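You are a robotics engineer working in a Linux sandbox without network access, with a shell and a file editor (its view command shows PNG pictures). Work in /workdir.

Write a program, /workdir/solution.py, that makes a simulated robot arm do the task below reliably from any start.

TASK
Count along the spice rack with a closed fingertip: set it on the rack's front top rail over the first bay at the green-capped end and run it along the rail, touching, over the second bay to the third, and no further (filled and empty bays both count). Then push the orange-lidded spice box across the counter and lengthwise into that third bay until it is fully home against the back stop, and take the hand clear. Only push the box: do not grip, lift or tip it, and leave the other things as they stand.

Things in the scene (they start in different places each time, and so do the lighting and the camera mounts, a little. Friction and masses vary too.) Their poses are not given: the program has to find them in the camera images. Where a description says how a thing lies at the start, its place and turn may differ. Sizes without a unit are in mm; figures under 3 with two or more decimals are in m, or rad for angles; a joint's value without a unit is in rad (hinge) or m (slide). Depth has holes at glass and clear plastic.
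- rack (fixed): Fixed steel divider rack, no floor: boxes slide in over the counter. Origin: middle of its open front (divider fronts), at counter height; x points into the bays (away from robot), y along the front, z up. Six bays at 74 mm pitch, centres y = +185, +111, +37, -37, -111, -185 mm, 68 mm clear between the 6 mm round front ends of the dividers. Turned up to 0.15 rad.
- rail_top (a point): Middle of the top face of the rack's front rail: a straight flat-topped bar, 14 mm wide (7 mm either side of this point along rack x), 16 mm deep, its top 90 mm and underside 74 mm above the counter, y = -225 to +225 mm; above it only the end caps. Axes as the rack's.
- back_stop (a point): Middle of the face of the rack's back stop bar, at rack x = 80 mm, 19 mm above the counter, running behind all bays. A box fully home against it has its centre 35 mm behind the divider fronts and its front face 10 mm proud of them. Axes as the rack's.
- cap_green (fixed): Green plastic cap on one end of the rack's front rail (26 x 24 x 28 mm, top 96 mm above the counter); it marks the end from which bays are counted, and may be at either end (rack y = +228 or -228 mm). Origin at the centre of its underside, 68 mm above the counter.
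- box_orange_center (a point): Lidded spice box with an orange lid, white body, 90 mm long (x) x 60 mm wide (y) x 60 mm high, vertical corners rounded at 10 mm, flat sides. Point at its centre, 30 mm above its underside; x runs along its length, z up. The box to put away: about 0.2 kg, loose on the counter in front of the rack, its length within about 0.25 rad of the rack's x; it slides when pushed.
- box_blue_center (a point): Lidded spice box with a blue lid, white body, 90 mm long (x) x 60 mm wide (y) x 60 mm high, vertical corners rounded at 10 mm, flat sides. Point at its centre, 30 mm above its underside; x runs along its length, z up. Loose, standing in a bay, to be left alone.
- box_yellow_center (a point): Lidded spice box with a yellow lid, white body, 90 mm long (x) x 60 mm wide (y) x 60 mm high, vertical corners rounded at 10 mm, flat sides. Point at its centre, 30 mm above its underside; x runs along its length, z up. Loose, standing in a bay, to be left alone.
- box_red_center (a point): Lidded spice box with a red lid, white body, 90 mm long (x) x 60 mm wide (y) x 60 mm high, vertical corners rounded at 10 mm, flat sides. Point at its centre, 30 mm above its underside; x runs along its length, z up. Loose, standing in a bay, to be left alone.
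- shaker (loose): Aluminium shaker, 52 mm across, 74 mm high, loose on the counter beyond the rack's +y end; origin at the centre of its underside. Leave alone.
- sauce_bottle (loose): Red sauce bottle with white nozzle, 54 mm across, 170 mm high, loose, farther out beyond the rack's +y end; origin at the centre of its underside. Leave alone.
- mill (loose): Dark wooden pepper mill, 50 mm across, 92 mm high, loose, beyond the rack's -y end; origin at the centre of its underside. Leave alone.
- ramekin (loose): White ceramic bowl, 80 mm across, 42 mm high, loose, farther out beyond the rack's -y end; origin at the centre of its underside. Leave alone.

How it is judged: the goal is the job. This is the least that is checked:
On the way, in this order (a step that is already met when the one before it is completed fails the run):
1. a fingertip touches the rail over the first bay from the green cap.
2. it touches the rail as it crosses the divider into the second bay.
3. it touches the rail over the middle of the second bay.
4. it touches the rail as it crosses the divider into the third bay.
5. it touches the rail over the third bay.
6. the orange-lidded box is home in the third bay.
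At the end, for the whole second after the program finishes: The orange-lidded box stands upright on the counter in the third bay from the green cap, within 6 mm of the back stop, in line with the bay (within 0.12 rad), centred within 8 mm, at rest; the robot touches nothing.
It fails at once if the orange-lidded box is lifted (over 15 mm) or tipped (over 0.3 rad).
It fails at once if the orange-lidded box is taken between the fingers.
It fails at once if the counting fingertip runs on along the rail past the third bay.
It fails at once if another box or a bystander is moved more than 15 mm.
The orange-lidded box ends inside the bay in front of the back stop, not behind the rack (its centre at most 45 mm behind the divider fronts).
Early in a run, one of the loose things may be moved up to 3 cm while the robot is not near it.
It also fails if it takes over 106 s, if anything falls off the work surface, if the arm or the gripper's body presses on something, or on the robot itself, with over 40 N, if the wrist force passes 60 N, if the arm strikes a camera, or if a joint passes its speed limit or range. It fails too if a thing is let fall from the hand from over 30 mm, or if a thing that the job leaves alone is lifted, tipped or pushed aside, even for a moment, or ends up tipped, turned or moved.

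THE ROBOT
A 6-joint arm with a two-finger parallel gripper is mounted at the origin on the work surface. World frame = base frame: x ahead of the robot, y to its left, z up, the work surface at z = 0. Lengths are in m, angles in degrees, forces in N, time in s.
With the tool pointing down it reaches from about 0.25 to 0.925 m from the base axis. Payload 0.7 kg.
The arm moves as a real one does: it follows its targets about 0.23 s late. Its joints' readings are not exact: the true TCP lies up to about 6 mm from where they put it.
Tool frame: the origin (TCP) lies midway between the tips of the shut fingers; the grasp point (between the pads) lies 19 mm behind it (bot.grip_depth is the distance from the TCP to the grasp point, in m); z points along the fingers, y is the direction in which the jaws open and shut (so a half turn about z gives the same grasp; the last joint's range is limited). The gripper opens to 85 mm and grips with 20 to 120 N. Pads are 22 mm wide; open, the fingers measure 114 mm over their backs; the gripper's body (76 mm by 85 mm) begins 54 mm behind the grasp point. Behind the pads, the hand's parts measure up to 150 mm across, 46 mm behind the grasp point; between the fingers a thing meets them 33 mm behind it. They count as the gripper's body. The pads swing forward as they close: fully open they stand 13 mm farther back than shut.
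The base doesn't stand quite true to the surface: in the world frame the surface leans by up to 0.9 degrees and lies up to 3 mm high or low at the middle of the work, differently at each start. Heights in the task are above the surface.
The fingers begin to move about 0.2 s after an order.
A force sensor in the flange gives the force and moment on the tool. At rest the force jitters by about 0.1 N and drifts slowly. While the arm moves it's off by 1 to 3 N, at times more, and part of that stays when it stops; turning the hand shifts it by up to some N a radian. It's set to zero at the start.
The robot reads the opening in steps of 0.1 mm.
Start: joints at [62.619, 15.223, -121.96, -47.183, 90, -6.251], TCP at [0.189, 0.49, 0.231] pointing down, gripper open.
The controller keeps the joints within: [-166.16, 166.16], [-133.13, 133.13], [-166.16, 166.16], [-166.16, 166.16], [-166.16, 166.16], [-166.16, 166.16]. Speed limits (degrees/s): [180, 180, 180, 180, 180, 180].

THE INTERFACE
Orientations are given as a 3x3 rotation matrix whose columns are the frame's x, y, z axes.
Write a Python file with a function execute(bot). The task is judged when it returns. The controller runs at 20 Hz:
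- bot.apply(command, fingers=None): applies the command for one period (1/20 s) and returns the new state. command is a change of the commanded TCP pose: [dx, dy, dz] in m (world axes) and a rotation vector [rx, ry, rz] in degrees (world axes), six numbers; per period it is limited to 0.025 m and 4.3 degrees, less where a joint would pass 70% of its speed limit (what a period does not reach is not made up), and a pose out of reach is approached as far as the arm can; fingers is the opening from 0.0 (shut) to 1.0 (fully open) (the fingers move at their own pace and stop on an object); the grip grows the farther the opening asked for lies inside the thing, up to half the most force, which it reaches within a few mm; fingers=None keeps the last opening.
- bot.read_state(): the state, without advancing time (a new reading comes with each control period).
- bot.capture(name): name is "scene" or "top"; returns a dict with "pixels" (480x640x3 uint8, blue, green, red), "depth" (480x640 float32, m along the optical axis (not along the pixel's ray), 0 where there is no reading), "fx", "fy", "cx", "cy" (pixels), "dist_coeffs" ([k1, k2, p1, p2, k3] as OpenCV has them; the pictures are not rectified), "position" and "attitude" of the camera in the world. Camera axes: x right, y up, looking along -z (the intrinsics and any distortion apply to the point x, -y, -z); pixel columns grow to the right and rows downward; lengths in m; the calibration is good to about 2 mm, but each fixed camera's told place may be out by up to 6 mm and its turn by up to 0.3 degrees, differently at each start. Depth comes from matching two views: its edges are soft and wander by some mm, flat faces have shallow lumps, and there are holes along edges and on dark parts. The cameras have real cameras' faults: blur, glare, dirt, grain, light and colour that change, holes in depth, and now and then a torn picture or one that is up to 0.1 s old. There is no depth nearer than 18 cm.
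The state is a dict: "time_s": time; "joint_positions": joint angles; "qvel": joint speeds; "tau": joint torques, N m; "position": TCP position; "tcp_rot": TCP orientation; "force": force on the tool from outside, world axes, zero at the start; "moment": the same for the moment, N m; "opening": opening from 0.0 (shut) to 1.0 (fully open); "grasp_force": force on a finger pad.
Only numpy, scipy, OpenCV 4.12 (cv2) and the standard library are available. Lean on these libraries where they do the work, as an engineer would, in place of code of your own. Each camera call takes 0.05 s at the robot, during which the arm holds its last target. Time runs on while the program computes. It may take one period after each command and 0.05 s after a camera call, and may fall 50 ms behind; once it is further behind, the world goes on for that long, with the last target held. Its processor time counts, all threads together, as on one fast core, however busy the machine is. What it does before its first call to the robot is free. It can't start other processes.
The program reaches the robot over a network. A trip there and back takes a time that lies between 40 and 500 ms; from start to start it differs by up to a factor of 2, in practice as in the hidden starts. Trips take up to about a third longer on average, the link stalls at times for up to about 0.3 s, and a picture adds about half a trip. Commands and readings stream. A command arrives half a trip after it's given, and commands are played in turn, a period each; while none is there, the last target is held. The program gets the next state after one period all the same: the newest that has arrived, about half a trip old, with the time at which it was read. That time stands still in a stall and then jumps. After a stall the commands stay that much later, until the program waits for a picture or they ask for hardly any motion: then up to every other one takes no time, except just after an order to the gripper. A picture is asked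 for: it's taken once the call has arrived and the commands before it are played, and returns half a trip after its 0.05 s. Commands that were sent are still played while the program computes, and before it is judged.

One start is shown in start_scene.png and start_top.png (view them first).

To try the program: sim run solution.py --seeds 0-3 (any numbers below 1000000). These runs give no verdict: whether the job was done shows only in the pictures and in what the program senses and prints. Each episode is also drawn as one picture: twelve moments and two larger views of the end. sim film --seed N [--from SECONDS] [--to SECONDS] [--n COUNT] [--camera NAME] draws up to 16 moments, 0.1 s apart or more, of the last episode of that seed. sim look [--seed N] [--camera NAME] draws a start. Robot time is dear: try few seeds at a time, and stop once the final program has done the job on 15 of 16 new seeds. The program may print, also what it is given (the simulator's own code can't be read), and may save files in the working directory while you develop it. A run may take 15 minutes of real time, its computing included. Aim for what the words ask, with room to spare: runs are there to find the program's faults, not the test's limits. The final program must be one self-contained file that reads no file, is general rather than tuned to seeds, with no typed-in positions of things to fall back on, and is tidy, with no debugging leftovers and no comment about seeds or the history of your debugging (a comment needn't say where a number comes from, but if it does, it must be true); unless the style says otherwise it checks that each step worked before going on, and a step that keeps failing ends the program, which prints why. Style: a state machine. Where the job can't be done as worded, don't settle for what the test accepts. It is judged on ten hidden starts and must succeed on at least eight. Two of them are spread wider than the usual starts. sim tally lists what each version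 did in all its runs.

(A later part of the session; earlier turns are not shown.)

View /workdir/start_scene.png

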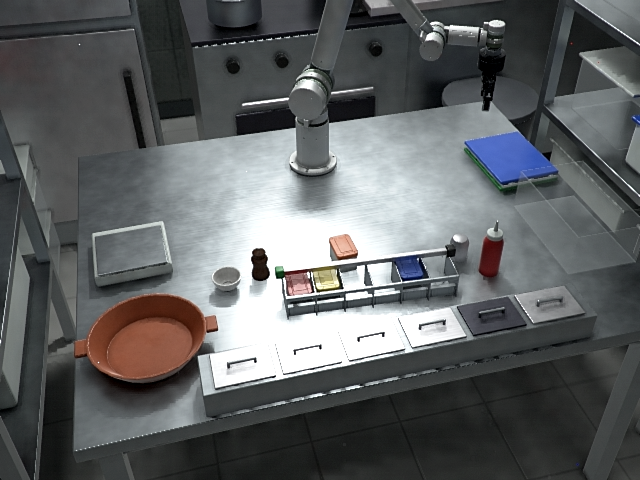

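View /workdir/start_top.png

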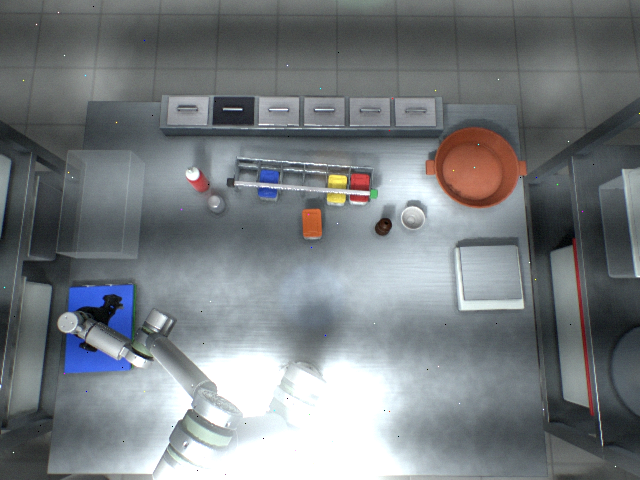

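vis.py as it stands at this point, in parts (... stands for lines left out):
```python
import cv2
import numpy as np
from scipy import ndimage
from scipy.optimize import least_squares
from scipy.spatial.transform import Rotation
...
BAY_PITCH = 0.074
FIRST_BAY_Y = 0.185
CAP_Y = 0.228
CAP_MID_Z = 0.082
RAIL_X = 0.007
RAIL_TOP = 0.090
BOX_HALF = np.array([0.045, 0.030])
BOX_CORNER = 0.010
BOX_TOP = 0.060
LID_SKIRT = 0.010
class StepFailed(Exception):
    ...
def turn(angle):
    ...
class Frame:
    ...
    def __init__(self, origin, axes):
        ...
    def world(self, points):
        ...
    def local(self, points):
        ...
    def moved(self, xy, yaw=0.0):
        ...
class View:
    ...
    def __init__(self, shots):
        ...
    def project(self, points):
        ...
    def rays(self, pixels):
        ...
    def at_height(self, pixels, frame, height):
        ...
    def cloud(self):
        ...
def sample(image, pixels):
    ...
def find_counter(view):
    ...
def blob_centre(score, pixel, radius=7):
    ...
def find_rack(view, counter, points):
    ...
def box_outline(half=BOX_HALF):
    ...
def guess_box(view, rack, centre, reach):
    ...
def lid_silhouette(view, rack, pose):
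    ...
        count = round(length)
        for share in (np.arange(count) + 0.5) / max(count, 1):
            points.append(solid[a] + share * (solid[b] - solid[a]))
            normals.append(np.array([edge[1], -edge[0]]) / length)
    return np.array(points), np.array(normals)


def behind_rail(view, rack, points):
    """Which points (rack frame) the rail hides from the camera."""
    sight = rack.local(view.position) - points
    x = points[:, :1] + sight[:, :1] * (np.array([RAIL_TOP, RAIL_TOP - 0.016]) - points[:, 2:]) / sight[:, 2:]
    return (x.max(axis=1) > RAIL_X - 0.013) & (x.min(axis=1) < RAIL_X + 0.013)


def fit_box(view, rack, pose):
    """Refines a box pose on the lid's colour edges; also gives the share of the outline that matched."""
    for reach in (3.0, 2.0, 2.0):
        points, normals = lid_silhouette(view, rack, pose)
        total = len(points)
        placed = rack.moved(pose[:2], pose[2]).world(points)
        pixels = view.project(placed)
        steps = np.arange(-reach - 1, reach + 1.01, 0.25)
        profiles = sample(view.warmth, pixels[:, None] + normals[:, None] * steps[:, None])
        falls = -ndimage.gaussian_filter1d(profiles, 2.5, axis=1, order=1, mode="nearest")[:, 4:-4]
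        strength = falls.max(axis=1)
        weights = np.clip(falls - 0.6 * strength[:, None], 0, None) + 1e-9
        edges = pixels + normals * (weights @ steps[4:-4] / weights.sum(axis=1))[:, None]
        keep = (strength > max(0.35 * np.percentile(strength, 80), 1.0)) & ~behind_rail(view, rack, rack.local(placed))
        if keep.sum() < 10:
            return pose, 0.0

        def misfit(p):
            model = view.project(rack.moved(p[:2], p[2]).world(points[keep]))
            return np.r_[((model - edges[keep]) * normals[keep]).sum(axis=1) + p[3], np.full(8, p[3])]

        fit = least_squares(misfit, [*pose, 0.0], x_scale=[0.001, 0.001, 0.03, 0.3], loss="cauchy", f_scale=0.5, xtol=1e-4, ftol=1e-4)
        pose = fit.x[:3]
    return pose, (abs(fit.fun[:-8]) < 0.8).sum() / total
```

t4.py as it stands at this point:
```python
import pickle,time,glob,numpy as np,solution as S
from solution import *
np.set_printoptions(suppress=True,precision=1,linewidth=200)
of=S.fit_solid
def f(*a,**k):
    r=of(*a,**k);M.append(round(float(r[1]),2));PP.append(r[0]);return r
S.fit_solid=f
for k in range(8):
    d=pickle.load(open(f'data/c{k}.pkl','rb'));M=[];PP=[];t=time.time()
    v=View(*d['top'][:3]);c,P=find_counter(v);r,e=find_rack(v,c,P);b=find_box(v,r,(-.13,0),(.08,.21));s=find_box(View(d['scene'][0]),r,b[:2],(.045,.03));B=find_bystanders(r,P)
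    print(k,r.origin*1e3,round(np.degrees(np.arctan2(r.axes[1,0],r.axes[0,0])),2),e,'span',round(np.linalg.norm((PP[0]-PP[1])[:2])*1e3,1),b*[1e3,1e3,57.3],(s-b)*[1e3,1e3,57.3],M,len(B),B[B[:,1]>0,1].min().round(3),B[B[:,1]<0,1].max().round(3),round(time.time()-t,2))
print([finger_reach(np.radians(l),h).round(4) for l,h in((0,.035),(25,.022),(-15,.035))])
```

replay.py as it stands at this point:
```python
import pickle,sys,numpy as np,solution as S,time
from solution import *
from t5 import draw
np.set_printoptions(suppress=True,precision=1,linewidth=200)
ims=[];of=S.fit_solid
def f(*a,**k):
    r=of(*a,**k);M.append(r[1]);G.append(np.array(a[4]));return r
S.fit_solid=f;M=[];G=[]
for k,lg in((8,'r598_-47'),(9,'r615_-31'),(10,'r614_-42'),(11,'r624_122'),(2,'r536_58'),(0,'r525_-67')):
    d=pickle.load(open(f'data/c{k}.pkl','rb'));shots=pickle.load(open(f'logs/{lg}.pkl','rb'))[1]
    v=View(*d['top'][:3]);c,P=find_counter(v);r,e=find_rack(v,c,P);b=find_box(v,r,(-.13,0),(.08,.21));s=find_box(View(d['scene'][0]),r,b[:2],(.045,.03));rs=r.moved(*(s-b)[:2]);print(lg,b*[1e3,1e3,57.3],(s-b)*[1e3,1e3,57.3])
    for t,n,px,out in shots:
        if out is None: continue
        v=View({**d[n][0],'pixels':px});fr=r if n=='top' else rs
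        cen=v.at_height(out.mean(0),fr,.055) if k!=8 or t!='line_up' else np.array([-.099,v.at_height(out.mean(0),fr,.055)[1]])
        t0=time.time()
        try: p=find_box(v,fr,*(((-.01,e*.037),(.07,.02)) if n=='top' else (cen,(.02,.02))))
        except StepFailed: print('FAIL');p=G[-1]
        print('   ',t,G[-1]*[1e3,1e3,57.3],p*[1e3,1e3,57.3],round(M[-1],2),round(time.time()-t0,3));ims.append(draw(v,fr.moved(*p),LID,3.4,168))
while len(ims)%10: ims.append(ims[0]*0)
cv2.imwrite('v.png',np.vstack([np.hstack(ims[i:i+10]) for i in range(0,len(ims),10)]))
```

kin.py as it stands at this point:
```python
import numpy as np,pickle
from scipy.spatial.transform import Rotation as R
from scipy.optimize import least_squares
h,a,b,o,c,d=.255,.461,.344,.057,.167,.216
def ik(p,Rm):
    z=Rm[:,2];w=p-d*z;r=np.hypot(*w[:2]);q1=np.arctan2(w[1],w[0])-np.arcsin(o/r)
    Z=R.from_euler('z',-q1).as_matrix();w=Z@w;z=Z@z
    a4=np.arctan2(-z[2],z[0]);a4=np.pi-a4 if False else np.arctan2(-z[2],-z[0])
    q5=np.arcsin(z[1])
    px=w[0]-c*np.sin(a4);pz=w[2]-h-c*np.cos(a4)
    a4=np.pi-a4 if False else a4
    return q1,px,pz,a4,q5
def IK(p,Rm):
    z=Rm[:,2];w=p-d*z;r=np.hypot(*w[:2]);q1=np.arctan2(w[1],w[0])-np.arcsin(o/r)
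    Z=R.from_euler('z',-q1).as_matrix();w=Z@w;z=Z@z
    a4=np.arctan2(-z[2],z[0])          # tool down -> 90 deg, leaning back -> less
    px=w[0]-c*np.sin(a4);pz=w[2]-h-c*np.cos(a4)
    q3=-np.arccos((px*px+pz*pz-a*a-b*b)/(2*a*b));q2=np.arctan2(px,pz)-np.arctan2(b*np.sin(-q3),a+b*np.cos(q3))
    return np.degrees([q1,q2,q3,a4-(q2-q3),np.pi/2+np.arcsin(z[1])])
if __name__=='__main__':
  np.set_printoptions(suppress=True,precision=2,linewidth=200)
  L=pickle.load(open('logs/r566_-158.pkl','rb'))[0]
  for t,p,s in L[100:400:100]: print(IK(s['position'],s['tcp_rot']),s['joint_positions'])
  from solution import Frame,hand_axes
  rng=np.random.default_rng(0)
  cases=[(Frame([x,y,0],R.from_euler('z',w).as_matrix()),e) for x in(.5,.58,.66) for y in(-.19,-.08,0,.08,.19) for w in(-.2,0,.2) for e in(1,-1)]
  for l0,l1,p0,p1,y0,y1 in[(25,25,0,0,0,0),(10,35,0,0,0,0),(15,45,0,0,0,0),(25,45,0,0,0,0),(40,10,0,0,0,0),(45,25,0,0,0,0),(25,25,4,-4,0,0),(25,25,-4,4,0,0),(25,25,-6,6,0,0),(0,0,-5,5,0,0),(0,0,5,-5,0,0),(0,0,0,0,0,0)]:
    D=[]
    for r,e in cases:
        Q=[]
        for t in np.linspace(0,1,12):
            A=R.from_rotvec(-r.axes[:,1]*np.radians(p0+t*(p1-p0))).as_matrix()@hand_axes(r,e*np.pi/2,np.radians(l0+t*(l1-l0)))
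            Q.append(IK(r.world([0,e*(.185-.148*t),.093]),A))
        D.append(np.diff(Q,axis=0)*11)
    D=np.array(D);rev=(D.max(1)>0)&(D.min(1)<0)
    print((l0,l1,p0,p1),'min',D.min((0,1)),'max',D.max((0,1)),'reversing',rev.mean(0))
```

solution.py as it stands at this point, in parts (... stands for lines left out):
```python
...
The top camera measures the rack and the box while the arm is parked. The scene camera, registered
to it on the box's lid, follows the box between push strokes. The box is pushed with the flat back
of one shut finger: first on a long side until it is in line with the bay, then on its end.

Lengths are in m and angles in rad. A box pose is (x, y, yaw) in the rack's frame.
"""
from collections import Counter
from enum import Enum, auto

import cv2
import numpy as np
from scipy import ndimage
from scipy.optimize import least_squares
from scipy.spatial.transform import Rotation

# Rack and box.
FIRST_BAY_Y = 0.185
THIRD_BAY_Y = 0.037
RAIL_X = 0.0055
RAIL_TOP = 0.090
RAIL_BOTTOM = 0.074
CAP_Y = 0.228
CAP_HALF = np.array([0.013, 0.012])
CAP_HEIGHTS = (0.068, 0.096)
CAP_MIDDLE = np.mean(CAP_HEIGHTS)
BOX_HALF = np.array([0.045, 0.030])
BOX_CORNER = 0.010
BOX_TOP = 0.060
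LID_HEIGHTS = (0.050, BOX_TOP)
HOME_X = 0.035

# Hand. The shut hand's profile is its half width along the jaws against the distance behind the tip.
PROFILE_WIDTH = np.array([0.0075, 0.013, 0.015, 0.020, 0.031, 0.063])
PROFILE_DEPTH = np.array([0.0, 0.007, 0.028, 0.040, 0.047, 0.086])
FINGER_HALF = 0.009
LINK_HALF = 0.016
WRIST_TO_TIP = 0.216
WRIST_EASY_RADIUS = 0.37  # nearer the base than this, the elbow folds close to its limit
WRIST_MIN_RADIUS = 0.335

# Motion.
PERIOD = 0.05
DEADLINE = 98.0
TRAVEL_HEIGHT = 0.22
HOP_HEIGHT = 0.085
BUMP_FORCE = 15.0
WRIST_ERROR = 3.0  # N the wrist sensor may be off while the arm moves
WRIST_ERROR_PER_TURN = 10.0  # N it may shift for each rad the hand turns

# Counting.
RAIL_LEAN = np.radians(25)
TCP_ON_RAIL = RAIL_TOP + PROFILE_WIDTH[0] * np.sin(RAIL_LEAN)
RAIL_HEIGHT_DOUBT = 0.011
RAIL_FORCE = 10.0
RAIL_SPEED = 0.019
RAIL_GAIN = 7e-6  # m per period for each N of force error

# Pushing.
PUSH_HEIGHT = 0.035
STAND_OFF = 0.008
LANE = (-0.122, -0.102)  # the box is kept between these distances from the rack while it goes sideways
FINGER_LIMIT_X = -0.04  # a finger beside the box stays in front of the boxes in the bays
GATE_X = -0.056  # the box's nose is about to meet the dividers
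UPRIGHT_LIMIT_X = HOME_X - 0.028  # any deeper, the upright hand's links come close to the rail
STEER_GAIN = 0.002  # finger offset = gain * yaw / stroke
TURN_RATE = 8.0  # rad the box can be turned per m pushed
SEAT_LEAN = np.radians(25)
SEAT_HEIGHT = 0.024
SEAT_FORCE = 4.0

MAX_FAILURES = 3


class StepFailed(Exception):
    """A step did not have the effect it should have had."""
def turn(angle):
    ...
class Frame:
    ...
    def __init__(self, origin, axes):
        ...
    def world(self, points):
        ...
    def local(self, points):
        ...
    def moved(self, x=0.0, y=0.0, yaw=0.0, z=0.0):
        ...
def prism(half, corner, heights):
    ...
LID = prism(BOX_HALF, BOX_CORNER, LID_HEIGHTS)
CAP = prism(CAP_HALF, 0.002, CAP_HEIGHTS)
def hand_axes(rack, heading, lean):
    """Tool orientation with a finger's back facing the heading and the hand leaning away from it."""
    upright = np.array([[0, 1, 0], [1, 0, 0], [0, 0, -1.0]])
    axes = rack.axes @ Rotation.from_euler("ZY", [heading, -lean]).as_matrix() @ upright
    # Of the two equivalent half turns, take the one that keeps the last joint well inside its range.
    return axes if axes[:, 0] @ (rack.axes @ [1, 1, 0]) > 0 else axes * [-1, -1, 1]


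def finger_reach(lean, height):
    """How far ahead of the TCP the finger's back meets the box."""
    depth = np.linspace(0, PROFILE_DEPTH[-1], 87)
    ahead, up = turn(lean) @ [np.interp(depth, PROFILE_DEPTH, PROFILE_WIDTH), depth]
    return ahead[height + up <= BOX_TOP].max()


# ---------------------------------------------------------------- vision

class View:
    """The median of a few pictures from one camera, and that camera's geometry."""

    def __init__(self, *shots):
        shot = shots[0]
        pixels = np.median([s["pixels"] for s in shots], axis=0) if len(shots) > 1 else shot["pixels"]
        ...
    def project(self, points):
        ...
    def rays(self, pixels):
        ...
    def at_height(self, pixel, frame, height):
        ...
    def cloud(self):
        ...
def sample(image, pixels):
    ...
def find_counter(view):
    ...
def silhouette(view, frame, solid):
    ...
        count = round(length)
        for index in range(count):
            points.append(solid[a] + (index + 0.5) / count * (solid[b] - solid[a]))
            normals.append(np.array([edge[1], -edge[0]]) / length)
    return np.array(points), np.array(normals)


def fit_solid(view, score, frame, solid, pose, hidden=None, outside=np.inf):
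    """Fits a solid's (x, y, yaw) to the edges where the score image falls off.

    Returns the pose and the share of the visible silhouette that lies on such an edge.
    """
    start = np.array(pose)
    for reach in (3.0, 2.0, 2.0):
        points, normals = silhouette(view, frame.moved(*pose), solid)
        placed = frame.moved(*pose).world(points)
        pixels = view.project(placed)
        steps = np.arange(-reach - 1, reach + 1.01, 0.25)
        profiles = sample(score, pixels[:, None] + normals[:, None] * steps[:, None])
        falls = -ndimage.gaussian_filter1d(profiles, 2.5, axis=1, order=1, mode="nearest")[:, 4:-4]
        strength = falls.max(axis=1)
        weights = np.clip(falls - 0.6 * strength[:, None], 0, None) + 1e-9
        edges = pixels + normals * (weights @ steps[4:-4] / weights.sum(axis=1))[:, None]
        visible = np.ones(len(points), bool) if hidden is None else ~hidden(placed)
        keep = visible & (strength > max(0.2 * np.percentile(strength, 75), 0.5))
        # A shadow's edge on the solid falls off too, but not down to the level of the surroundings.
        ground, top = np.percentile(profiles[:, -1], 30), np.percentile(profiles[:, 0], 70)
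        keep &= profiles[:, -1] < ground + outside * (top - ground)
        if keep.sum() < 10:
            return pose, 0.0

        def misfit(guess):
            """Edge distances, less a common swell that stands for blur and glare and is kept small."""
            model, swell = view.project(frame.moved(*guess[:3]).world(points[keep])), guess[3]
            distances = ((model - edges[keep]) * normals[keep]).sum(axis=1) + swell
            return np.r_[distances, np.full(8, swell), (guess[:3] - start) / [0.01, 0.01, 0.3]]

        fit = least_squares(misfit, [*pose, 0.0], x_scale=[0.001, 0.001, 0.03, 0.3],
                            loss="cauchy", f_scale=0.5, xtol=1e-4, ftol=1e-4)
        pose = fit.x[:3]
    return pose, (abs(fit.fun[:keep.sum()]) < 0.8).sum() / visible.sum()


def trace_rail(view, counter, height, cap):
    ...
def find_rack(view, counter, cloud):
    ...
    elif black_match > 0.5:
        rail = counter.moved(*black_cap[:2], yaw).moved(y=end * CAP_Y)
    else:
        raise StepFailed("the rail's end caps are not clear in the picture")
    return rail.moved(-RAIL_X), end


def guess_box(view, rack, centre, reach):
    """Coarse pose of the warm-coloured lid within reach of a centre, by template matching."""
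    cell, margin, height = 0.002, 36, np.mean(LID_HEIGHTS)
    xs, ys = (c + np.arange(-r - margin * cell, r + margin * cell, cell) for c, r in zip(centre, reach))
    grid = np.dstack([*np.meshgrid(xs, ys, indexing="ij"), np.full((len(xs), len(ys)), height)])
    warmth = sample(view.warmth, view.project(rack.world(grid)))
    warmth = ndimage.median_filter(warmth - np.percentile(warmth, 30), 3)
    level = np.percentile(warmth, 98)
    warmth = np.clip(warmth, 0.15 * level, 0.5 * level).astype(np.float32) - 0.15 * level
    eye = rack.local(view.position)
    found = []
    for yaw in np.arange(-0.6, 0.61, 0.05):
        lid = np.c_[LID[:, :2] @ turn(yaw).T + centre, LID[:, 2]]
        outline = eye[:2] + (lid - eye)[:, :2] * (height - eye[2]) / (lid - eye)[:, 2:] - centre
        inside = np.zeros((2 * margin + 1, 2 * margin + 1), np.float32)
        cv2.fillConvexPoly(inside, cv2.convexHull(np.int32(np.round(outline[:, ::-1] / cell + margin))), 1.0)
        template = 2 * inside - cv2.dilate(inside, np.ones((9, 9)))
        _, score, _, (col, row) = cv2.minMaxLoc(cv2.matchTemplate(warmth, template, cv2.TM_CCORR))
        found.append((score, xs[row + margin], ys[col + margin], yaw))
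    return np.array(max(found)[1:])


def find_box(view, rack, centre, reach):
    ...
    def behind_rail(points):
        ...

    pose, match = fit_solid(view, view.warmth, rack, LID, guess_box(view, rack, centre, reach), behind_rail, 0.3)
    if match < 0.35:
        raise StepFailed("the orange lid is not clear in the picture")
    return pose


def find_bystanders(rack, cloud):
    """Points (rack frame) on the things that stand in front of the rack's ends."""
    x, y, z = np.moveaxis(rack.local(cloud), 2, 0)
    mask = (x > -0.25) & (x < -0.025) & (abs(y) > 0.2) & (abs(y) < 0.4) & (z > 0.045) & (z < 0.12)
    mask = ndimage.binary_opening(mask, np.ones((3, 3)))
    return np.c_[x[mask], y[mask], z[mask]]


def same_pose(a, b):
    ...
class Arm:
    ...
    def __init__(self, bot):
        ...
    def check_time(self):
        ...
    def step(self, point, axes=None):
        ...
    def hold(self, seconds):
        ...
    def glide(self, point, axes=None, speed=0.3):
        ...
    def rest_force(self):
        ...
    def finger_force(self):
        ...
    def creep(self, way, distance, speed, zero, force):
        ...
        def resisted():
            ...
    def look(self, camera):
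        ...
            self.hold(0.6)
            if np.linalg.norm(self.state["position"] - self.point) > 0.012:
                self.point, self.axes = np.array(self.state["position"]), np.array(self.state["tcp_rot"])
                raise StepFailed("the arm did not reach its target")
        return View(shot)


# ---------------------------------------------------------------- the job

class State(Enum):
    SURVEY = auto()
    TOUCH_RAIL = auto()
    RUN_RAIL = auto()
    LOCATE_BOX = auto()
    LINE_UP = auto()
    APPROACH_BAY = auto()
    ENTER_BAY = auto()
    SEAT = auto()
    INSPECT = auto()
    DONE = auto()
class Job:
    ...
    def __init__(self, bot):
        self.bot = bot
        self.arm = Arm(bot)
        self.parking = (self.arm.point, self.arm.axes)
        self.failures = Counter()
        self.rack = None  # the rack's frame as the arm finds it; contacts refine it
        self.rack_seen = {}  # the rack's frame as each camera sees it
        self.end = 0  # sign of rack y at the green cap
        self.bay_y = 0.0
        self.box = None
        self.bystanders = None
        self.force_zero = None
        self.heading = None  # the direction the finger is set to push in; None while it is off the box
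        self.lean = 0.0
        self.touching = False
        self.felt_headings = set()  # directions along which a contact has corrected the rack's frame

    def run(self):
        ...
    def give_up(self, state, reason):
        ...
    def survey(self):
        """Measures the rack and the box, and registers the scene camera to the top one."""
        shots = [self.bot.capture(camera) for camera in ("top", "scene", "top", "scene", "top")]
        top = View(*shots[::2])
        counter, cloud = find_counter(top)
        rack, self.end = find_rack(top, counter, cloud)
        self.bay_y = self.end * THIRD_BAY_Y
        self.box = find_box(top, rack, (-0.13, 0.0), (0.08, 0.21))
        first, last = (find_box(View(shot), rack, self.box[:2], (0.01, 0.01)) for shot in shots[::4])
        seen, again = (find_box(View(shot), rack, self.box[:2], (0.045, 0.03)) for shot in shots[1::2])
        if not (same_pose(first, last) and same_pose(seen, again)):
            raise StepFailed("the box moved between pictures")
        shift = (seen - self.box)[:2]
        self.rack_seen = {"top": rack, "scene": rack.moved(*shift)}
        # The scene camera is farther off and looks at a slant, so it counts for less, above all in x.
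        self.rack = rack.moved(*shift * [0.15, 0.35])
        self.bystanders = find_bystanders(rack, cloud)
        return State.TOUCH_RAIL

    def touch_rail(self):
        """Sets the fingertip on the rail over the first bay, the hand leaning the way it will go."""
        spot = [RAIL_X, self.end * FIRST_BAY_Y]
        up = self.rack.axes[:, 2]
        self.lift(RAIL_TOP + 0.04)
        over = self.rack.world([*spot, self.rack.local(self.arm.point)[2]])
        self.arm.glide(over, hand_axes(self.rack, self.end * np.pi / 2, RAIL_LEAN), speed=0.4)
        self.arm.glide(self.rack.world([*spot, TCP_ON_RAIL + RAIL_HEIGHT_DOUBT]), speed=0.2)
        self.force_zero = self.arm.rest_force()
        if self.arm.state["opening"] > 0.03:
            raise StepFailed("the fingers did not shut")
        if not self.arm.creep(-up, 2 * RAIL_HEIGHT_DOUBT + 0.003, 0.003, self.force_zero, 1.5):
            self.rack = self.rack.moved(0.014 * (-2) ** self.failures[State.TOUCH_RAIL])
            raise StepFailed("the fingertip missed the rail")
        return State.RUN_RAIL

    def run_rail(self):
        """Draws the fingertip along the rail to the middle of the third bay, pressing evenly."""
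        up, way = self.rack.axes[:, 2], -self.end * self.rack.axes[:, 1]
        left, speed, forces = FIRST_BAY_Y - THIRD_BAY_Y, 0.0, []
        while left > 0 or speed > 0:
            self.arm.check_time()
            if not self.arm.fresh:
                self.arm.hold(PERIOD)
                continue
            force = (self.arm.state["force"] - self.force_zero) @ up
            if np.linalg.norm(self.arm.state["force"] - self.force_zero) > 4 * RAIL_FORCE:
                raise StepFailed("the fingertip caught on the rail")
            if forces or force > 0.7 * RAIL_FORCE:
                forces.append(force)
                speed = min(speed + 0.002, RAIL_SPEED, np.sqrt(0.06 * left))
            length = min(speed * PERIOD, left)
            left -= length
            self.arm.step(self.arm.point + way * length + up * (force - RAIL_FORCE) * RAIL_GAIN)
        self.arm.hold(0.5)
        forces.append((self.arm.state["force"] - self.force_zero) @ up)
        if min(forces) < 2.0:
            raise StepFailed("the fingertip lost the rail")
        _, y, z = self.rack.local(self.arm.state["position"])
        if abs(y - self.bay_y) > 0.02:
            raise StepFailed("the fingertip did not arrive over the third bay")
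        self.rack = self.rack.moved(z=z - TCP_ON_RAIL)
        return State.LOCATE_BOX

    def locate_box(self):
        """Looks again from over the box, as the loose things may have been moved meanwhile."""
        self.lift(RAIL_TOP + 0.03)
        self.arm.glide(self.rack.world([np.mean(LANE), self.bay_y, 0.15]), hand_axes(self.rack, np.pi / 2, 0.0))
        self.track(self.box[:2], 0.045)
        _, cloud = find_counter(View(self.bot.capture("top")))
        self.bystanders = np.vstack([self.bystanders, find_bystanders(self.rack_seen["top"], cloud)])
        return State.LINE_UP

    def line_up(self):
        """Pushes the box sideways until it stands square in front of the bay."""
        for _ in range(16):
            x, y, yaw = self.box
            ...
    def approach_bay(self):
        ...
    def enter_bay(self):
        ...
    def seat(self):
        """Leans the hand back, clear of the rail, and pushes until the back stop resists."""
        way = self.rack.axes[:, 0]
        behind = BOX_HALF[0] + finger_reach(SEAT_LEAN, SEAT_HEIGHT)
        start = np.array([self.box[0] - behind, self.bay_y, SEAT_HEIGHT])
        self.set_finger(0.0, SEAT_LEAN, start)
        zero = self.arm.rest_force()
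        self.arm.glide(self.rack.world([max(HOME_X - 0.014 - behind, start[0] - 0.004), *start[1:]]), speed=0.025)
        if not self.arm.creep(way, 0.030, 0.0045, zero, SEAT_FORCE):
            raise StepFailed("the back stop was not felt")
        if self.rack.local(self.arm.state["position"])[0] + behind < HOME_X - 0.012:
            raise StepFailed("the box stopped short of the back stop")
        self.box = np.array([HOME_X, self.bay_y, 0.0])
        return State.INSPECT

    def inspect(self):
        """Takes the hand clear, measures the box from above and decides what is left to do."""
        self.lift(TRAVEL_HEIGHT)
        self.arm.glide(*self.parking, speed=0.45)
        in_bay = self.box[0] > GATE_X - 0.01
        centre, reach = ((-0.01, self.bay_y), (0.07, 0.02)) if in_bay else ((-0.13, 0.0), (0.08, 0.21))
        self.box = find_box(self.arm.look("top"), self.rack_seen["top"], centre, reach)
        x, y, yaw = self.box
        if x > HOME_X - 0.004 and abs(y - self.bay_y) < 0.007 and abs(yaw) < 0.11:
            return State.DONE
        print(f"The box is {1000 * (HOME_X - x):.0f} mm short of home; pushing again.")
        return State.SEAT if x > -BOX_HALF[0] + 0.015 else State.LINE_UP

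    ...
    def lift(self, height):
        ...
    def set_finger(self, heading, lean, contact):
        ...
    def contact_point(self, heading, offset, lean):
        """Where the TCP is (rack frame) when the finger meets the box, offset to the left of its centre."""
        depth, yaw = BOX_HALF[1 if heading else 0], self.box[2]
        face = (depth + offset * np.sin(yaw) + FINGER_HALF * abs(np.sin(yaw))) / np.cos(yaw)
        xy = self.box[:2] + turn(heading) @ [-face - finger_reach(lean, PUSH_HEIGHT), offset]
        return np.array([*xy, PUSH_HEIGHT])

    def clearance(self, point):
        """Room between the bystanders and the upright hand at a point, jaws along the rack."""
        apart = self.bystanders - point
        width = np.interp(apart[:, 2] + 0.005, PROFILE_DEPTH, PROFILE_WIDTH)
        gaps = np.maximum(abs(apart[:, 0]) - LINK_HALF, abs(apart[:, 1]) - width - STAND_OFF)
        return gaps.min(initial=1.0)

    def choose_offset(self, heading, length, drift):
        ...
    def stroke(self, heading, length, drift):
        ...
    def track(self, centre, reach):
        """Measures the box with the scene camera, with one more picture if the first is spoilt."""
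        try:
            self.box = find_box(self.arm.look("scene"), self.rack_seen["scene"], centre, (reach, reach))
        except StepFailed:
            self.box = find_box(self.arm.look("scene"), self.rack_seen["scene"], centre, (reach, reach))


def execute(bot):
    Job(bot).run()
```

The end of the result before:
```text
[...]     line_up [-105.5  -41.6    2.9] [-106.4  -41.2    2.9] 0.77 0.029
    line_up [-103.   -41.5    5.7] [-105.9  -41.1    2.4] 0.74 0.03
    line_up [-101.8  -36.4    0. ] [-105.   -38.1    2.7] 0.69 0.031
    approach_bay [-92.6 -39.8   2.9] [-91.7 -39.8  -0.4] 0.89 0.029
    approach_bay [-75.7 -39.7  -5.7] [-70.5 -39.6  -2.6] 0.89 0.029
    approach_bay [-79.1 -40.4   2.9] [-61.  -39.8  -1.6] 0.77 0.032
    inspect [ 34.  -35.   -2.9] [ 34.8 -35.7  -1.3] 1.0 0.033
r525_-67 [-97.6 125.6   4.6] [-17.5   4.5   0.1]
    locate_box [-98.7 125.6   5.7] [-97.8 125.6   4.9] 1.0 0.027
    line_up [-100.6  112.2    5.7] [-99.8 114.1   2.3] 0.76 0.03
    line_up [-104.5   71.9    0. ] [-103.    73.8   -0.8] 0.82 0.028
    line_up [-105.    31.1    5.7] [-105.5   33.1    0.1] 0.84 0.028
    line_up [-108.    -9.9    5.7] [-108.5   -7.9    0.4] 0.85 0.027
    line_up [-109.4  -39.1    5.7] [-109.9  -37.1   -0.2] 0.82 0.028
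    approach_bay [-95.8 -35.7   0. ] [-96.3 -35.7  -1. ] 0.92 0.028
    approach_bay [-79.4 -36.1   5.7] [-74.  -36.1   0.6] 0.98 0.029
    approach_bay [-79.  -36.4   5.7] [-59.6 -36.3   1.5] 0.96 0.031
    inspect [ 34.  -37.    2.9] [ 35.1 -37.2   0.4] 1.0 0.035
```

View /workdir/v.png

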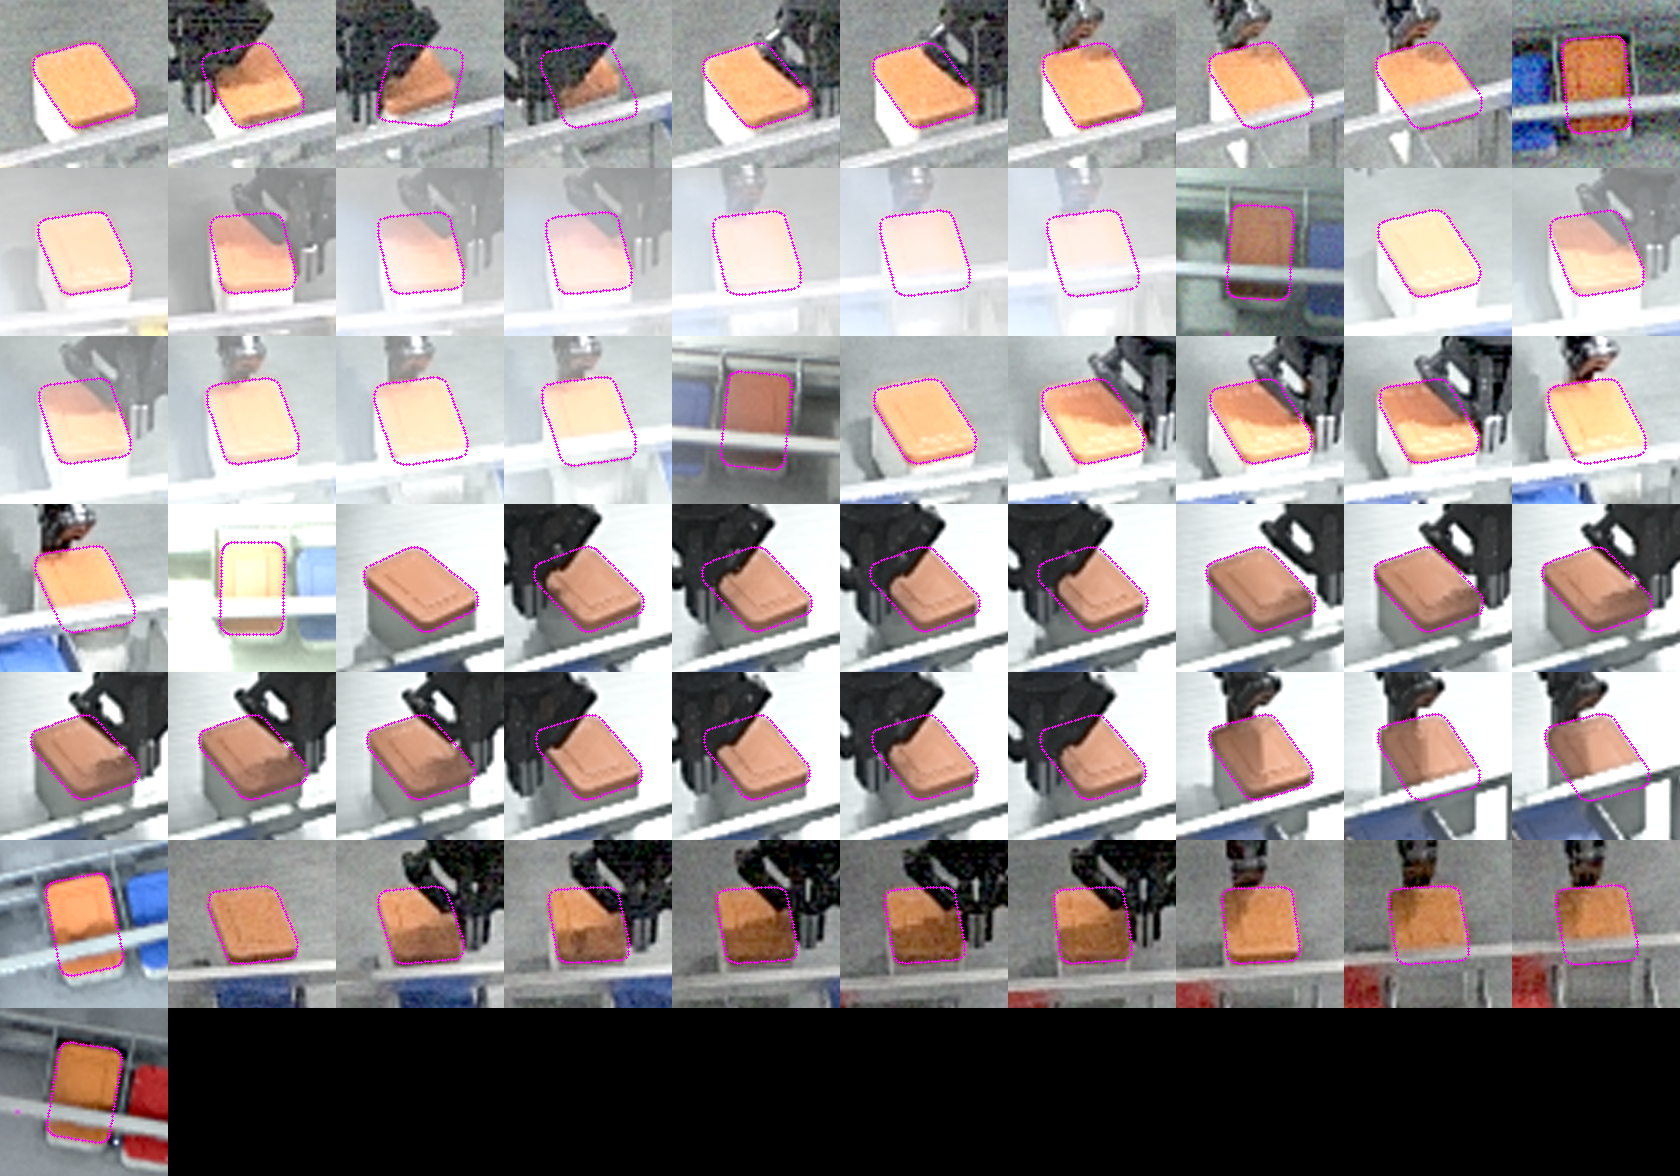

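```bash
cd /workdir; python3 - <<'E'
s=open('solution.py').read()
def R(a,b):
    global s
    assert s.count(a)==1,a
    s=s.replace(a,b)
def B(start,end,new):
    global s
    i=s.index(start);j=s.index(end,i);s=s[:i]+new+s[j:]
R(", hidden=None, outside=np.inf):",", hidden=None):")
R("ground + outside * (top - ground)","ground + 0.4 * (top - ground)")
R("""is kept small.\"\"\"""","""is kept small.

            A weak pull to the starting pose holds any direction that the visible edges leave free.
            \"\"\"""")
B("def guess_box(","def find_bystanders",'''def behind_rail(view, rack, points):
    """Which world points the rail hides from the camera."""
    points = rack.local(points)
    sight = rack.local(view.position) - points
    x = points[..., :1] + sight[..., :1] * ([RAIL_TOP, RAIL_BOTTOM] - points[..., 2:]) / sight[..., 2:]
    return (x.max(axis=-1) > RAIL_X - 0.012) & (x.min(axis=-1) < RAIL_X + 0.012)


def guess_box(view, rack, expected, reach):
    """Coarse pose of the warm-coloured lid within reach of an expected one, by template matching."""
    cell, margin, height = 0.002, 36, np.mean(LID_HEIGHTS)
    centre, eye = np.array(expected[:2]), rack.local(view.position)
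    xs, ys = (c + np.arange(-r - margin * cell, r + margin * cell, cell) for c, r in zip(centre, reach))
    grid = rack.world(np.dstack([*np.meshgrid(xs, ys, indexing="ij"), np.full((len(xs), len(ys)), height)]))
    warmth = ndimage.median_filter(sample(view.warmth, view.project(grid)), 3)
    ground, top = np.percentile(warmth, [30, 98])
    evidence = np.clip((warmth - ground) / max(top - ground, 5.0), 0.15, 0.5) - 0.23
    evidence[behind_rail(view, rack, grid)] = 0.0
    found = []
    for yaw in expected[2] + np.arange(-reach[2], reach[2] + 0.01, 0.05):
        sight = np.c_[LID[:, :2] @ turn(yaw).T + centre, LID[:, 2]] - eye
        outline = eye[:2] + sight[:, :2] * (height - eye[2]) / sight[:, 2:] - centre
        inside = np.zeros((2 * margin + 1, 2 * margin + 1), np.float32)
        cv2.fillConvexPoly(inside, cv2.convexHull(np.int32(np.round(outline[:, ::-1] / cell + margin))), 1.0)
        template = 2 * inside - cv2.dilate(inside, np.ones((9, 9)))
        scores = cv2.matchTemplate(evidence.astype(np.float32), template, cv2.TM_CCORR)
        _, score, _, (col, row) = cv2.minMaxLoc(scores)
        found.append((score, xs[row + margin], ys[col + margin], yaw))
    return np.array(max(found)[1:])


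def find_box(view, rack, expected, reach, least_match=0.45):
    """The pose of the orange lid, within reach of an expected pose."""
    guess = guess_box(view, rack, expected, reach)
    pose, match = fit_solid(view, view.warmth, rack, LID, guess, partial(behind_rail, view, rack))
    if match < least_match or (abs(pose - expected) > np.add(reach, [0.004, 0.004, 0.05])).any():
        raise StepFailed("the orange lid is not clear in the picture")
    return pose


''')
R("from enum import Enum, auto\n","from enum import Enum, auto\nfrom functools import partial\n")
R("HOME_X = 0.035\n","""HOME_X = 0.035
BEFORE_RACK = ((-0.13, 0.0, 0.0), (0.08, 0.21, 0.6))  # a pose in front of the rack, and how far to search round it
""")
R("find_box(top, rack, (-0.13, 0.0), (0.08, 0.21))","find_box(top, rack, *BEFORE_RACK)")
R("self.box[:2], (0.01, 0.01))","self.box, (0.01, 0.01, 0.1))")
R("self.box[:2], (0.045, 0.03))","self.box, (0.05, 0.03, 0.1))")
R("""WRIST_TO_TIP = 0.216
""","""
# Arm, with link lengths fitted to its joint and TCP readings.
SHOULDER = np.array([0.0, 0.0, 0.255])
UPPER_ARM = 0.461
FOREARM = 0.344
WRIST_LINK = 0.167
WRIST_SIDESTEP = 0.057
WRIST_TO_TIP = 0.216
SHOULDER_PLAY = np.radians(0.55)  # how far the shoulder's target must turn back before friction lets go
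""")
R("""# ---------------------------------------------------------------- vision
""",'''def shoulder_joint(point, axes):
    """The shoulder joint's angle for a tool pose, and its axis; turning about that lowers the hand."""
    wrist = point - WRIST_TO_TIP * axes[:, 2] - SHOULDER
    bearing = np.arctan2(wrist[1], wrist[0]) - np.arcsin(WRIST_SIDESTEP / np.hypot(*wrist[:2]))
    outward, axis, up = Rotation.from_rotvec([0, 0, bearing]).as_matrix().T
    link = np.cross(axes[:, 2], axis)
    forearm_end = wrist - WRIST_LINK * link / np.linalg.norm(link)
    r, z = forearm_end @ outward, forearm_end @ up
    span = np.hypot(r, z)
    return np.arctan2(r, z) - np.arccos((UPPER_ARM ** 2 + span ** 2 - FOREARM ** 2) / (2 * UPPER_ARM * span)), axis


# ---------------------------------------------------------------- vision
''')
R('''# ---------------------------------------------------------------- the job
''','''class ShoulderPlay:
    """Hurries the shoulder through its friction band when it turns from rising to sinking.

    Left alone it would stick there while the other joints go on, and a sliding fingertip would lift off.
    """

    def __init__(self, point, axes):
        self.angle, _ = shoulder_joint(point, axes)
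        self.play = 0.0  # how far the target has turned back into the band; the hand came down last
        self.extra = 0.0

    def command(self, point, axes):
        """The pose to command in place of a wanted one."""
        angle, axis = shoulder_joint(point, axes)
        change, self.angle = angle - self.angle, angle
        self.play = np.clip(self.play - change, 0.0, SHOULDER_PLAY)
        hurry = np.clip(15 * change, 0.0, self.play)
        self.play -= hurry
        self.extra += hurry
        swing = Rotation.from_rotvec(self.extra * axis).as_matrix()
        return SHOULDER + swing @ (point - SHOULDER), swing @ axes


# ---------------------------------------------------------------- the job
''')
B("    def run_rail(","    def locate_box",'''    def run_rail(self):
        """Draws the fingertip along the rail to the middle of the third bay, pressing evenly."""
        up, way = self.rack.axes[:, 2], -self.end * self.rack.axes[:, 1]
        wanted = RAIL_FORCE + 3.0 * self.failures[State.RUN_RAIL]
        point, axes = self.arm.point, self.arm.axes
        shoulder = ShoulderPlay(point, axes)
        left, speed, lightest = FIRST_BAY_Y - THIRD_BAY_Y, 0.0, np.inf
        while left > 0:
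            self.arm.check_time()
            if not self.arm.fresh:
                self.arm.hold(PERIOD)
                continue
            force = self.arm.state["force"] - self.force_zero
            if np.linalg.norm(force) > RAIL_FORCE_LIMIT:
                raise StepFailed("the fingertip caught on the rail")
            if abs(self.rack.local(self.arm.state["position"])[2] - TCP_ON_RAIL) > 0.006:
                raise StepFailed("the fingertip slipped off the rail")
            pressing = self.arm.finger_force()
            if speed > 0 or pressing > 0.8 * wanted:
                lightest = min(lightest, pressing)
                # A light touch slows the slide, which gives the force loop time.
                speed = min(speed + 0.002, RAIL_SPEED * np.clip(pressing / 6.0, 0.2, 1.0), np.sqrt(0.06 * left))
            length = min(speed * PERIOD, left)
            left -= length
            point = point + way * length + up * (pressing - wanted) * RAIL_GAIN
            self.arm.step(*shoulder.command(point, axes))
        self.arm.hold(0.5)
        if min(lightest, self.arm.finger_force()) < 0.3:
            raise StepFailed("the fingertip lost the rail")
        _, y, z = self.rack.local(self.arm.state["position"])
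        if abs(y - self.bay_y) > 0.02:
            raise StepFailed("the fingertip did not arrive over the third bay")
        self.rack = self.rack.moved(z=z - TCP_ON_RAIL)
        return State.LOCATE_BOX

''')
R("RAIL_FORCE = 10.0\n","RAIL_FORCE = 11.0\nRAIL_FORCE_LIMIT = 48.0\n")
R("""        self.arm.glide(self.rack.world([*spot, TCP_ON_RAIL + RAIL_HEIGHT_DOUBT]), speed=0.2)
""","""        doubt = 0.003 if self.failures[State.RUN_RAIL] else RAIL_HEIGHT_DOUBT
        self.arm.glide(self.rack.world([*spot, TCP_ON_RAIL + doubt]), speed=0.2)
""")
R("2 * RAIL_HEIGHT_DOUBT + 0.003","2 * doubt + 0.004")
R("""missed the rail")
""","""missed the rail")
        self.rack = self.rack.moved(z=self.rack.local(self.arm.state["position"])[2] - TCP_ON_RAIL)
""")
R("""        self.track(self.box[:2], 0.045)
""","""        self.track(self.box, (0.045, 0.045, 0.4))
""")
R("PUSH_HEIGHT = 0.035\n","")
R("SEAT_LEAN = np.radians(25)\nSEAT_HEIGHT = 0.024\n","")
R("# Pushing.\n","# Pushing.\nPUSH_LEAN = np.radians(25)\n")
B("def finger_reach","def shoulder_joint",'''def push_height(lean):
    """The TCP's height for a push: a leaning hand can go lower before its links meet the lid."""
    return np.interp(lean, [0.0, PUSH_LEAN], [0.035, 0.024])


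def finger_reach(lean):
    """How far ahead of the TCP the finger's back meets the box."""
    depth = np.linspace(0, PROFILE_DEPTH[-1], 87)
    ahead, up = turn(lean) @ [np.interp(depth, PROFILE_DEPTH, PROFILE_WIDTH), depth]
    return ahead[push_height(lean) + up <= BOX_TOP].max()


''')
R("finger_reach(SEAT_LEAN, SEAT_HEIGHT)","finger_reach(PUSH_LEAN)")
R("self.bay_y, SEAT_HEIGHT]","self.bay_y, push_height(PUSH_LEAN)]")
R("0.0, SEAT_LEAN, start","0.0, PUSH_LEAN, start")
R("finger_reach(lean, PUSH_HEIGHT)","finger_reach(lean)")
R("[*xy, PUSH_HEIGHT]","[*xy, push_height(lean)]")
R("""        centre, reach = ((-0.01, self.bay_y), (0.07, 0.02)) if in_bay else ((-0.13, 0.0), (0.08, 0.21))
        self.box = find_box(self.arm.look("top"), self.rack_seen["top"], centre, reach)
""","""        region = ((-0.02, self.bay_y, 0.0), (0.06, 0.02, 0.3)) if in_bay else BEFORE_RACK
        self.box = find_box(self.arm.look("top"), self.rack_seen["top"], *region)
""")
R("""        if x > HOME_X - 0.004 and abs(y - self.bay_y) < 0.007 and abs(yaw) < 0.11:
""","""        # The stop is felt more exactly than it is seen; the picture confirms it to within its own error.
        if self.seated and x > HOME_X - 0.006 and abs(y - self.bay_y) < 0.007 and abs(yaw) < 0.11:
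""")
R("""        self.box = np.array([HOME_X, self.bay_y, 0.0])
""","""        self.box, self.seated = np.array([HOME_X, self.bay_y, 0.0]), True
""")
R("""        self.felt_headings = set()""","""        self.seated = False
        self.felt_headings = set()""")
R("""        print(f"The box is {1000 * (HOME_X - x):.0f} mm short of home; pushing again.")
""","""        print(f"The box is seen {1000 * (HOME_X - x):.0f} mm short of home; pushing again.")
        self.seated = False
""")
B("    def clearance(","def execute",'''    def room(self, heading, lean, point):
        """The hand's least distance, pushing sideways at a point, from bystanders, rack and reach limit."""
        apart = self.bystanders - point
        across, behind = turn(-lean) @ [apart[:, 1] * np.sign(heading) + STAND_OFF, apart[:, 2] + 0.005]
        width = np.interp(behind, PROFILE_DEPTH, PROFILE_WIDTH)
        bystanders = np.maximum(abs(apart[:, 0]) - LINK_HALF, abs(across) - width).min(initial=1.0)
        wrist = self.rack.world(point) - WRIST_TO_TIP * hand_axes(self.rack, heading, lean)[:, 2]
        return min(bystanders, FINGER_LIMIT_X - point[0] + 0.01, np.hypot(*wrist[:2]) - WRIST_MIN_RADIUS)

    def choose_posture(self, heading, length, drift):
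        """The finger's place along the box's face, and the hand's lean.

        The finger goes in line with the push, shifted to turn the box square. Beside the box the hand
        leans away, out of the camera's sight line, if there is room; behind it, it keeps within reach.
        """
        depth, half = BOX_HALF[::-1] if heading else BOX_HALF
        limit = half - BOX_CORNER - FINGER_HALF - 0.002
        wanted = np.clip(STEER_GAIN * self.box[2] / max(length, 0.012) - drift * depth, -limit, limit)
        if not heading:
            radius = np.hypot(*self.rack.world(self.contact_point(heading, wanted, 0.0))[:2]) - STAND_OFF
            return wanted, -np.arcsin(np.clip((WRIST_EASY_RADIUS - radius) / WRIST_TO_TIP, 0.0, 0.35))
        point = self.contact_point(heading, wanted, PUSH_LEAN)
        if abs(point[1]) < LEAN_LIMIT_Y and self.room(heading, PUSH_LEAN, point) > 0.015:
            return wanted, PUSH_LEAN
        options = []
        for offset in np.r_[wanted, np.linspace(-limit, limit, 13)]:
            room = self.room(heading, 0.0, self.contact_point(heading, offset, 0.0))
            options.append((min(room, 0.010) - 0.2 * abs(offset - wanted), room, offset))
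        _, room, offset = max(options)
        if room < -0.002:
            raise StepFailed("there is no room for the hand beside the box")
        return offset, 0.0

    def stroke(self, heading, length, drift):
        """Pushes the box a length along a heading, drifting left by a share of that, and looks at the result."""
        self.arm.check_time()
        way, left = turn(heading).T
        offset, lean = self.choose_posture(heading, length, drift)
        held_offset = (self.rack.local(self.arm.point)[:2] - self.box[:2]) @ left
        if heading == self.heading and not self.touching:
            length = max(length, 0.005)
        elif heading != self.heading and abs(heading) not in self.felt_headings:
            length = max(length - 0.004, 0.0)  # the face may be nearer than the cameras say
        if heading != self.heading or abs(offset - held_offset) > 0.004 or abs(lean - self.lean) > 0.02:
            self.set_finger(heading, lean, self.contact_point(heading, offset, lean))
        else:
            offset = held_offset
        before, shove = self.box, np.array([*length * (way + drift * left), 0.0])
        self.arm.glide(self.rack.world(self.contact_point(heading, offset, self.lean) + shove), speed=0.045)
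        try:
            self.track(before + shove, (*abs(0.018 * way + 0.01j * left), 0.25), least_match=0.6)
        except StepFailed:
            self.lift(0.14)
            self.track(before + shove, (0.03, 0.03, 0.4))
            return

        # The finger is at the box's face or short of it, which shows where the rack is for the arm.
        if self.arm.finger_force() > 0.1 or (self.box - before)[:2] @ way > 0.0025:
            self.touching = True
            self.felt_headings.add(abs(heading))
        point = self.rack.local(self.arm.point)
        offset = (point[:2] - self.box[:2]) @ left
        excess = (point - self.contact_point(heading, offset, self.lean))[:2] @ way
        if self.touching or excess > 0:
            self.rack = self.rack.moved(*excess * way)

    def track(self, expected, reach, least_match=0.45):
        """Measures the box with the scene camera, with one more picture if the first is spoilt."""
        try:
            self.box = find_box(self.arm.look("scene"), self.rack_seen["scene"], expected, reach, least_match)
        except StepFailed:
            self.box = find_box(self.arm.look("scene"), self.rack_seen["scene"], expected, reach, least_match)


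''')
R("(*abs(0.018 * way + 0.01j * left), 0.25)","(0.01, 0.018, 0.25) if heading else (0.018, 0.01, 0.25)")
R("FINGER_LIMIT_X = -0.04 ","LEAN_LIMIT_Y = 0.12  # farther out, a leaning hand would hang over the things at the rack's ends\nFINGER_LIMIT_X = -0.03 ")
R("FINGER_LIMIT_X - point[0] + 0.01","FINGER_LIMIT_X - LINK_HALF - point[0]")
R("FINGER_LIMIT_X = -0.03 ","FINGER_LIMIT_X = -0.025 ")
open('solution.py','w').write(s)
r=open('replay.py').read()
r=r.replace("(-.13,0),(.08,.21)","*BEFORE_RACK").replace("b[:2],(.045,.03)","b,(.05,.03,.1)").replace("((-.01,e*.037),(.07,.02))","((-.02,e*.037,0),(.06,.02,.3))").replace("(cen,(.02,.02))","((*cen,p[2]),(.01,.018,.25) if t!='approach_bay' else (.018,.01,.25),.6)").replace("    for t,n,px","    p=b\n    for t,n,px").replace("p=G[-1]","p=G[-1]*[1,1,0]")
open('replay.py','w').write(r)
E
python3 replay.py | awk 'NR<32 || /FAIL|inspect|^r/'; sed -i 's/(-.13,0),(.08,.21)/*BEFORE_RACK/; s/b\[:2\],(.045,.03)/b,(.05,.03,.1)/; s/range(8)/range(12)/; $d' t4.py; python3 t4.py; python3 -c "
import pickle,numpy as np
from solution import *
for t,p,s in pickle.load(open('logs/r566_-158.pkl','rb'))[0][100:400:100]: print(np.degrees(shoulder_joint(s['position'],s['tcp_rot'])[0]),s['joint_positions'][1])"
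```

```text
r598_-47 [-99.1  16.8   1.6] [-1.3  8.9  0.1]
    locate_box [-100.    16.5    1.6] [-99.   16.6   1.8] 1.0 0.023
    line_up [-95.   26.2   1.8] [-94.2  26.3   0. ] 0.65 0.02
FAIL
    line_up [-91.   44.1 -14.3] [-91.   44.1  -0. ] 0.56 0.024
FAIL
    line_up [-91.   51.8 -14.3] [-91.   51.8  -0. ] 0.59 0.025
    line_up [-103.    37.5    8.6] [-102.8   40.1    5.5] 0.77 0.02
    line_up [-105.    33.4    8.4] [-105.6   35.3    2.7] 0.78 0.02
    approach_bay [-95.6  36.5  -0.2] [-91.2  36.7  -1.1] 0.8 0.02
    approach_bay [-75.9  37.    1.8] [-68.6  37.1   0.3] 0.92 0.019
    approach_bay [-73.4  36.5   8.9] [-57.6  37.3   2.1] 0.8 0.021
    inspect [34.  39.  -5.7] [34.2 37.1  0.1] 1.0 0.026
r615_-31 [-110.3   59.3    3.6] [-11.8   3.4  -0.4]
    locate_box [-111.9   59.4    3.6] [-110.4   59.3    3.3] 1.0 0.021
    line_up [-112.1   28.5    3.3] [-112.6   30.5   -3.2] 0.79 0.02
    line_up [-111.5  -10.2   -0.3] [-112.1  -10.1   -1.7] 0.82 0.019
    line_up [-108.6  -37.     1.1] [-111.7  -37.    -1.1] 0.81 0.019
    approach_bay [-93.1 -35.3   1.7] [-86.3 -37.3  -0.6] 1.0 0.023
    approach_bay [-69.6 -32.7   8. ] [-64.8 -36.7   0.2] 1.0 0.022
    approach_bay [-61.4 -34.5   0.2] [-56.7 -36.5   1.1] 1.0 0.021
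    inspect [ 34.  -33.   -2.9] [ 33.3 -34.8  -0.2] 0.97 0.025
r614_-42 [-115.9   85.7    8.2] [12.4  6.3  0.2]
    locate_box [-116.9   85.4   11. ] [-116.    85.7    8.4] 1.0 0.021
    line_up [-117.1   64.3    8.4] [-117.6   66.3    2. ] 0.79 0.019
    line_up [-117.7   36.9    2. ] [-118.1   36.9    0.3] 0.81 0.018
    approach_bay [-104.5   37.1    0.3] [-103.7   37.2    0.1] 0.98 0.02
    approach_bay [-88.3  37.    0.1] [-81.5  37.    0. ] 1.0 0.021
    approach_bay [-66.   36.8   0. ] [-59.2  36.8   0.2] 1.0 0.021
    inspect [34.  37.  -2.9] [31.6 36.6 -0.7] 1.0 0.025
r624_122 [-103.3  -33.4    4.1] [-26.6  -6.    0.5]
    inspect [ 32.  -37.   -2.9] [ 32.7 -37.3  -2.2] 0.81 0.024
r536_58 [-107.9  -58.2   13.8] [ 12.5 -12.1  -0.4]
    inspect [ 34.  -35.   -2.9] [ 34.8 -35.8  -1.2] 1.0 0.026
r525_-67 [-97.6 125.6   4.6] [-17.5   4.5   0. ]
    inspect [ 34.  -37.    2.9] [ 35.1 -37.2   0.4] 1.0 0.027
0 [528.6 -67.8  -0.5] -8.59 -1 span 458.4 [-97.6 125.6   4.6] [-17.5   4.5   0. ] [1.0, 1.0, 1.0, 1.0] 290 0.255 -0.264 0.2
1 [551.9 -22.5   0. ] 1.76 -1 span 456.9 [-109.8   71.9    5.5] [4.6 1.  0.8] [0.97, 0.73, 1.0, 0.96] 387 0.248 -0.267 0.2
2 [539.4  58.4   0.3] 7.75 -1 span 455.1 [-107.9  -58.2   13.8] [ 12.5 -12.1  -0.4] [0.93, 0.94, 0.98, 1.0] 318 0.249 -0.274 0.18
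3 [596.6 -96.2  -0.8] -7.07 -1 span 457.6 [-110.3   50.5  -11.2] [-14.5   2.3  -1.1] [0.87, 0.88, 1.0, 1.0] 323 0.266 -0.264 0.19
4 [591.4 -27.2  -0.3] -7.48 -1 span 456.5 [-108.6  119.    -7.7] [-16.6   0.6  -0. ] [1.0, 0.84, 1.0, 1.0] 325 0.256 -0.264 0.17
5 [632.2 -30.8  -0.2] -3.92 1 span 456.5 [-115.   102.4  -13.8] [-4.  -5.7  0.7] [0.94, 0.7, 1.0, 1.0] 372 0.241 -0.255 0.18
6 [570.   62.   -0.2] -1.85 1 span 457.6 [-119.1   95.6   -1.9] [-6.  -3.  -0.1] [0.81, 0.83, 1.0, 1.0] 337 0.254 -0.263 0.19
7 [607.2   4.4   0.7] -4.34 -1 span 457.9 [-109.3  108.5    0.5] [-13.4   9.6  -0.7] [0.97, 0.81, 1.0, 1.0] 336 0.252 -0.263 0.18
8 [598.2 -46.6  -0.7] 4.56 1 span 455.7 [-99.1  16.8   1.6] [-1.3  8.9  0.1] [1.0, 0.87, 1.0, 1.0] 270 0.253 -0.272 0.18
9 [615.3 -30.5  -0.5] -4.95 -1 span 458.2 [-110.3   59.3    3.6] [-11.8   3.4  -0.4] [0.8, 0.81, 1.0, 1.0] 317 0.267 -0.258 0.19
10 [614.3 -41.5   0.1] -4.96 1 span 455.7 [-115.9   85.7    8.2] [12.4  6.3  0.2] [0.88, 0.73, 1.0, 1.0] 304 0.257 -0.271 0.17
11 [624.3 122.1   0.1] 0.11 -1 span 457.0 [-103.3  -33.4    4.1] [-26.6  -6.    0.5] [0.8, 0.84, 1.0, 1.0] 312 0.26 -0.266 0.17
34.76065571000613 34.73995284928653
36.81784393159091 36.798156232366814
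36.571192297141494 36.550162361855776
```

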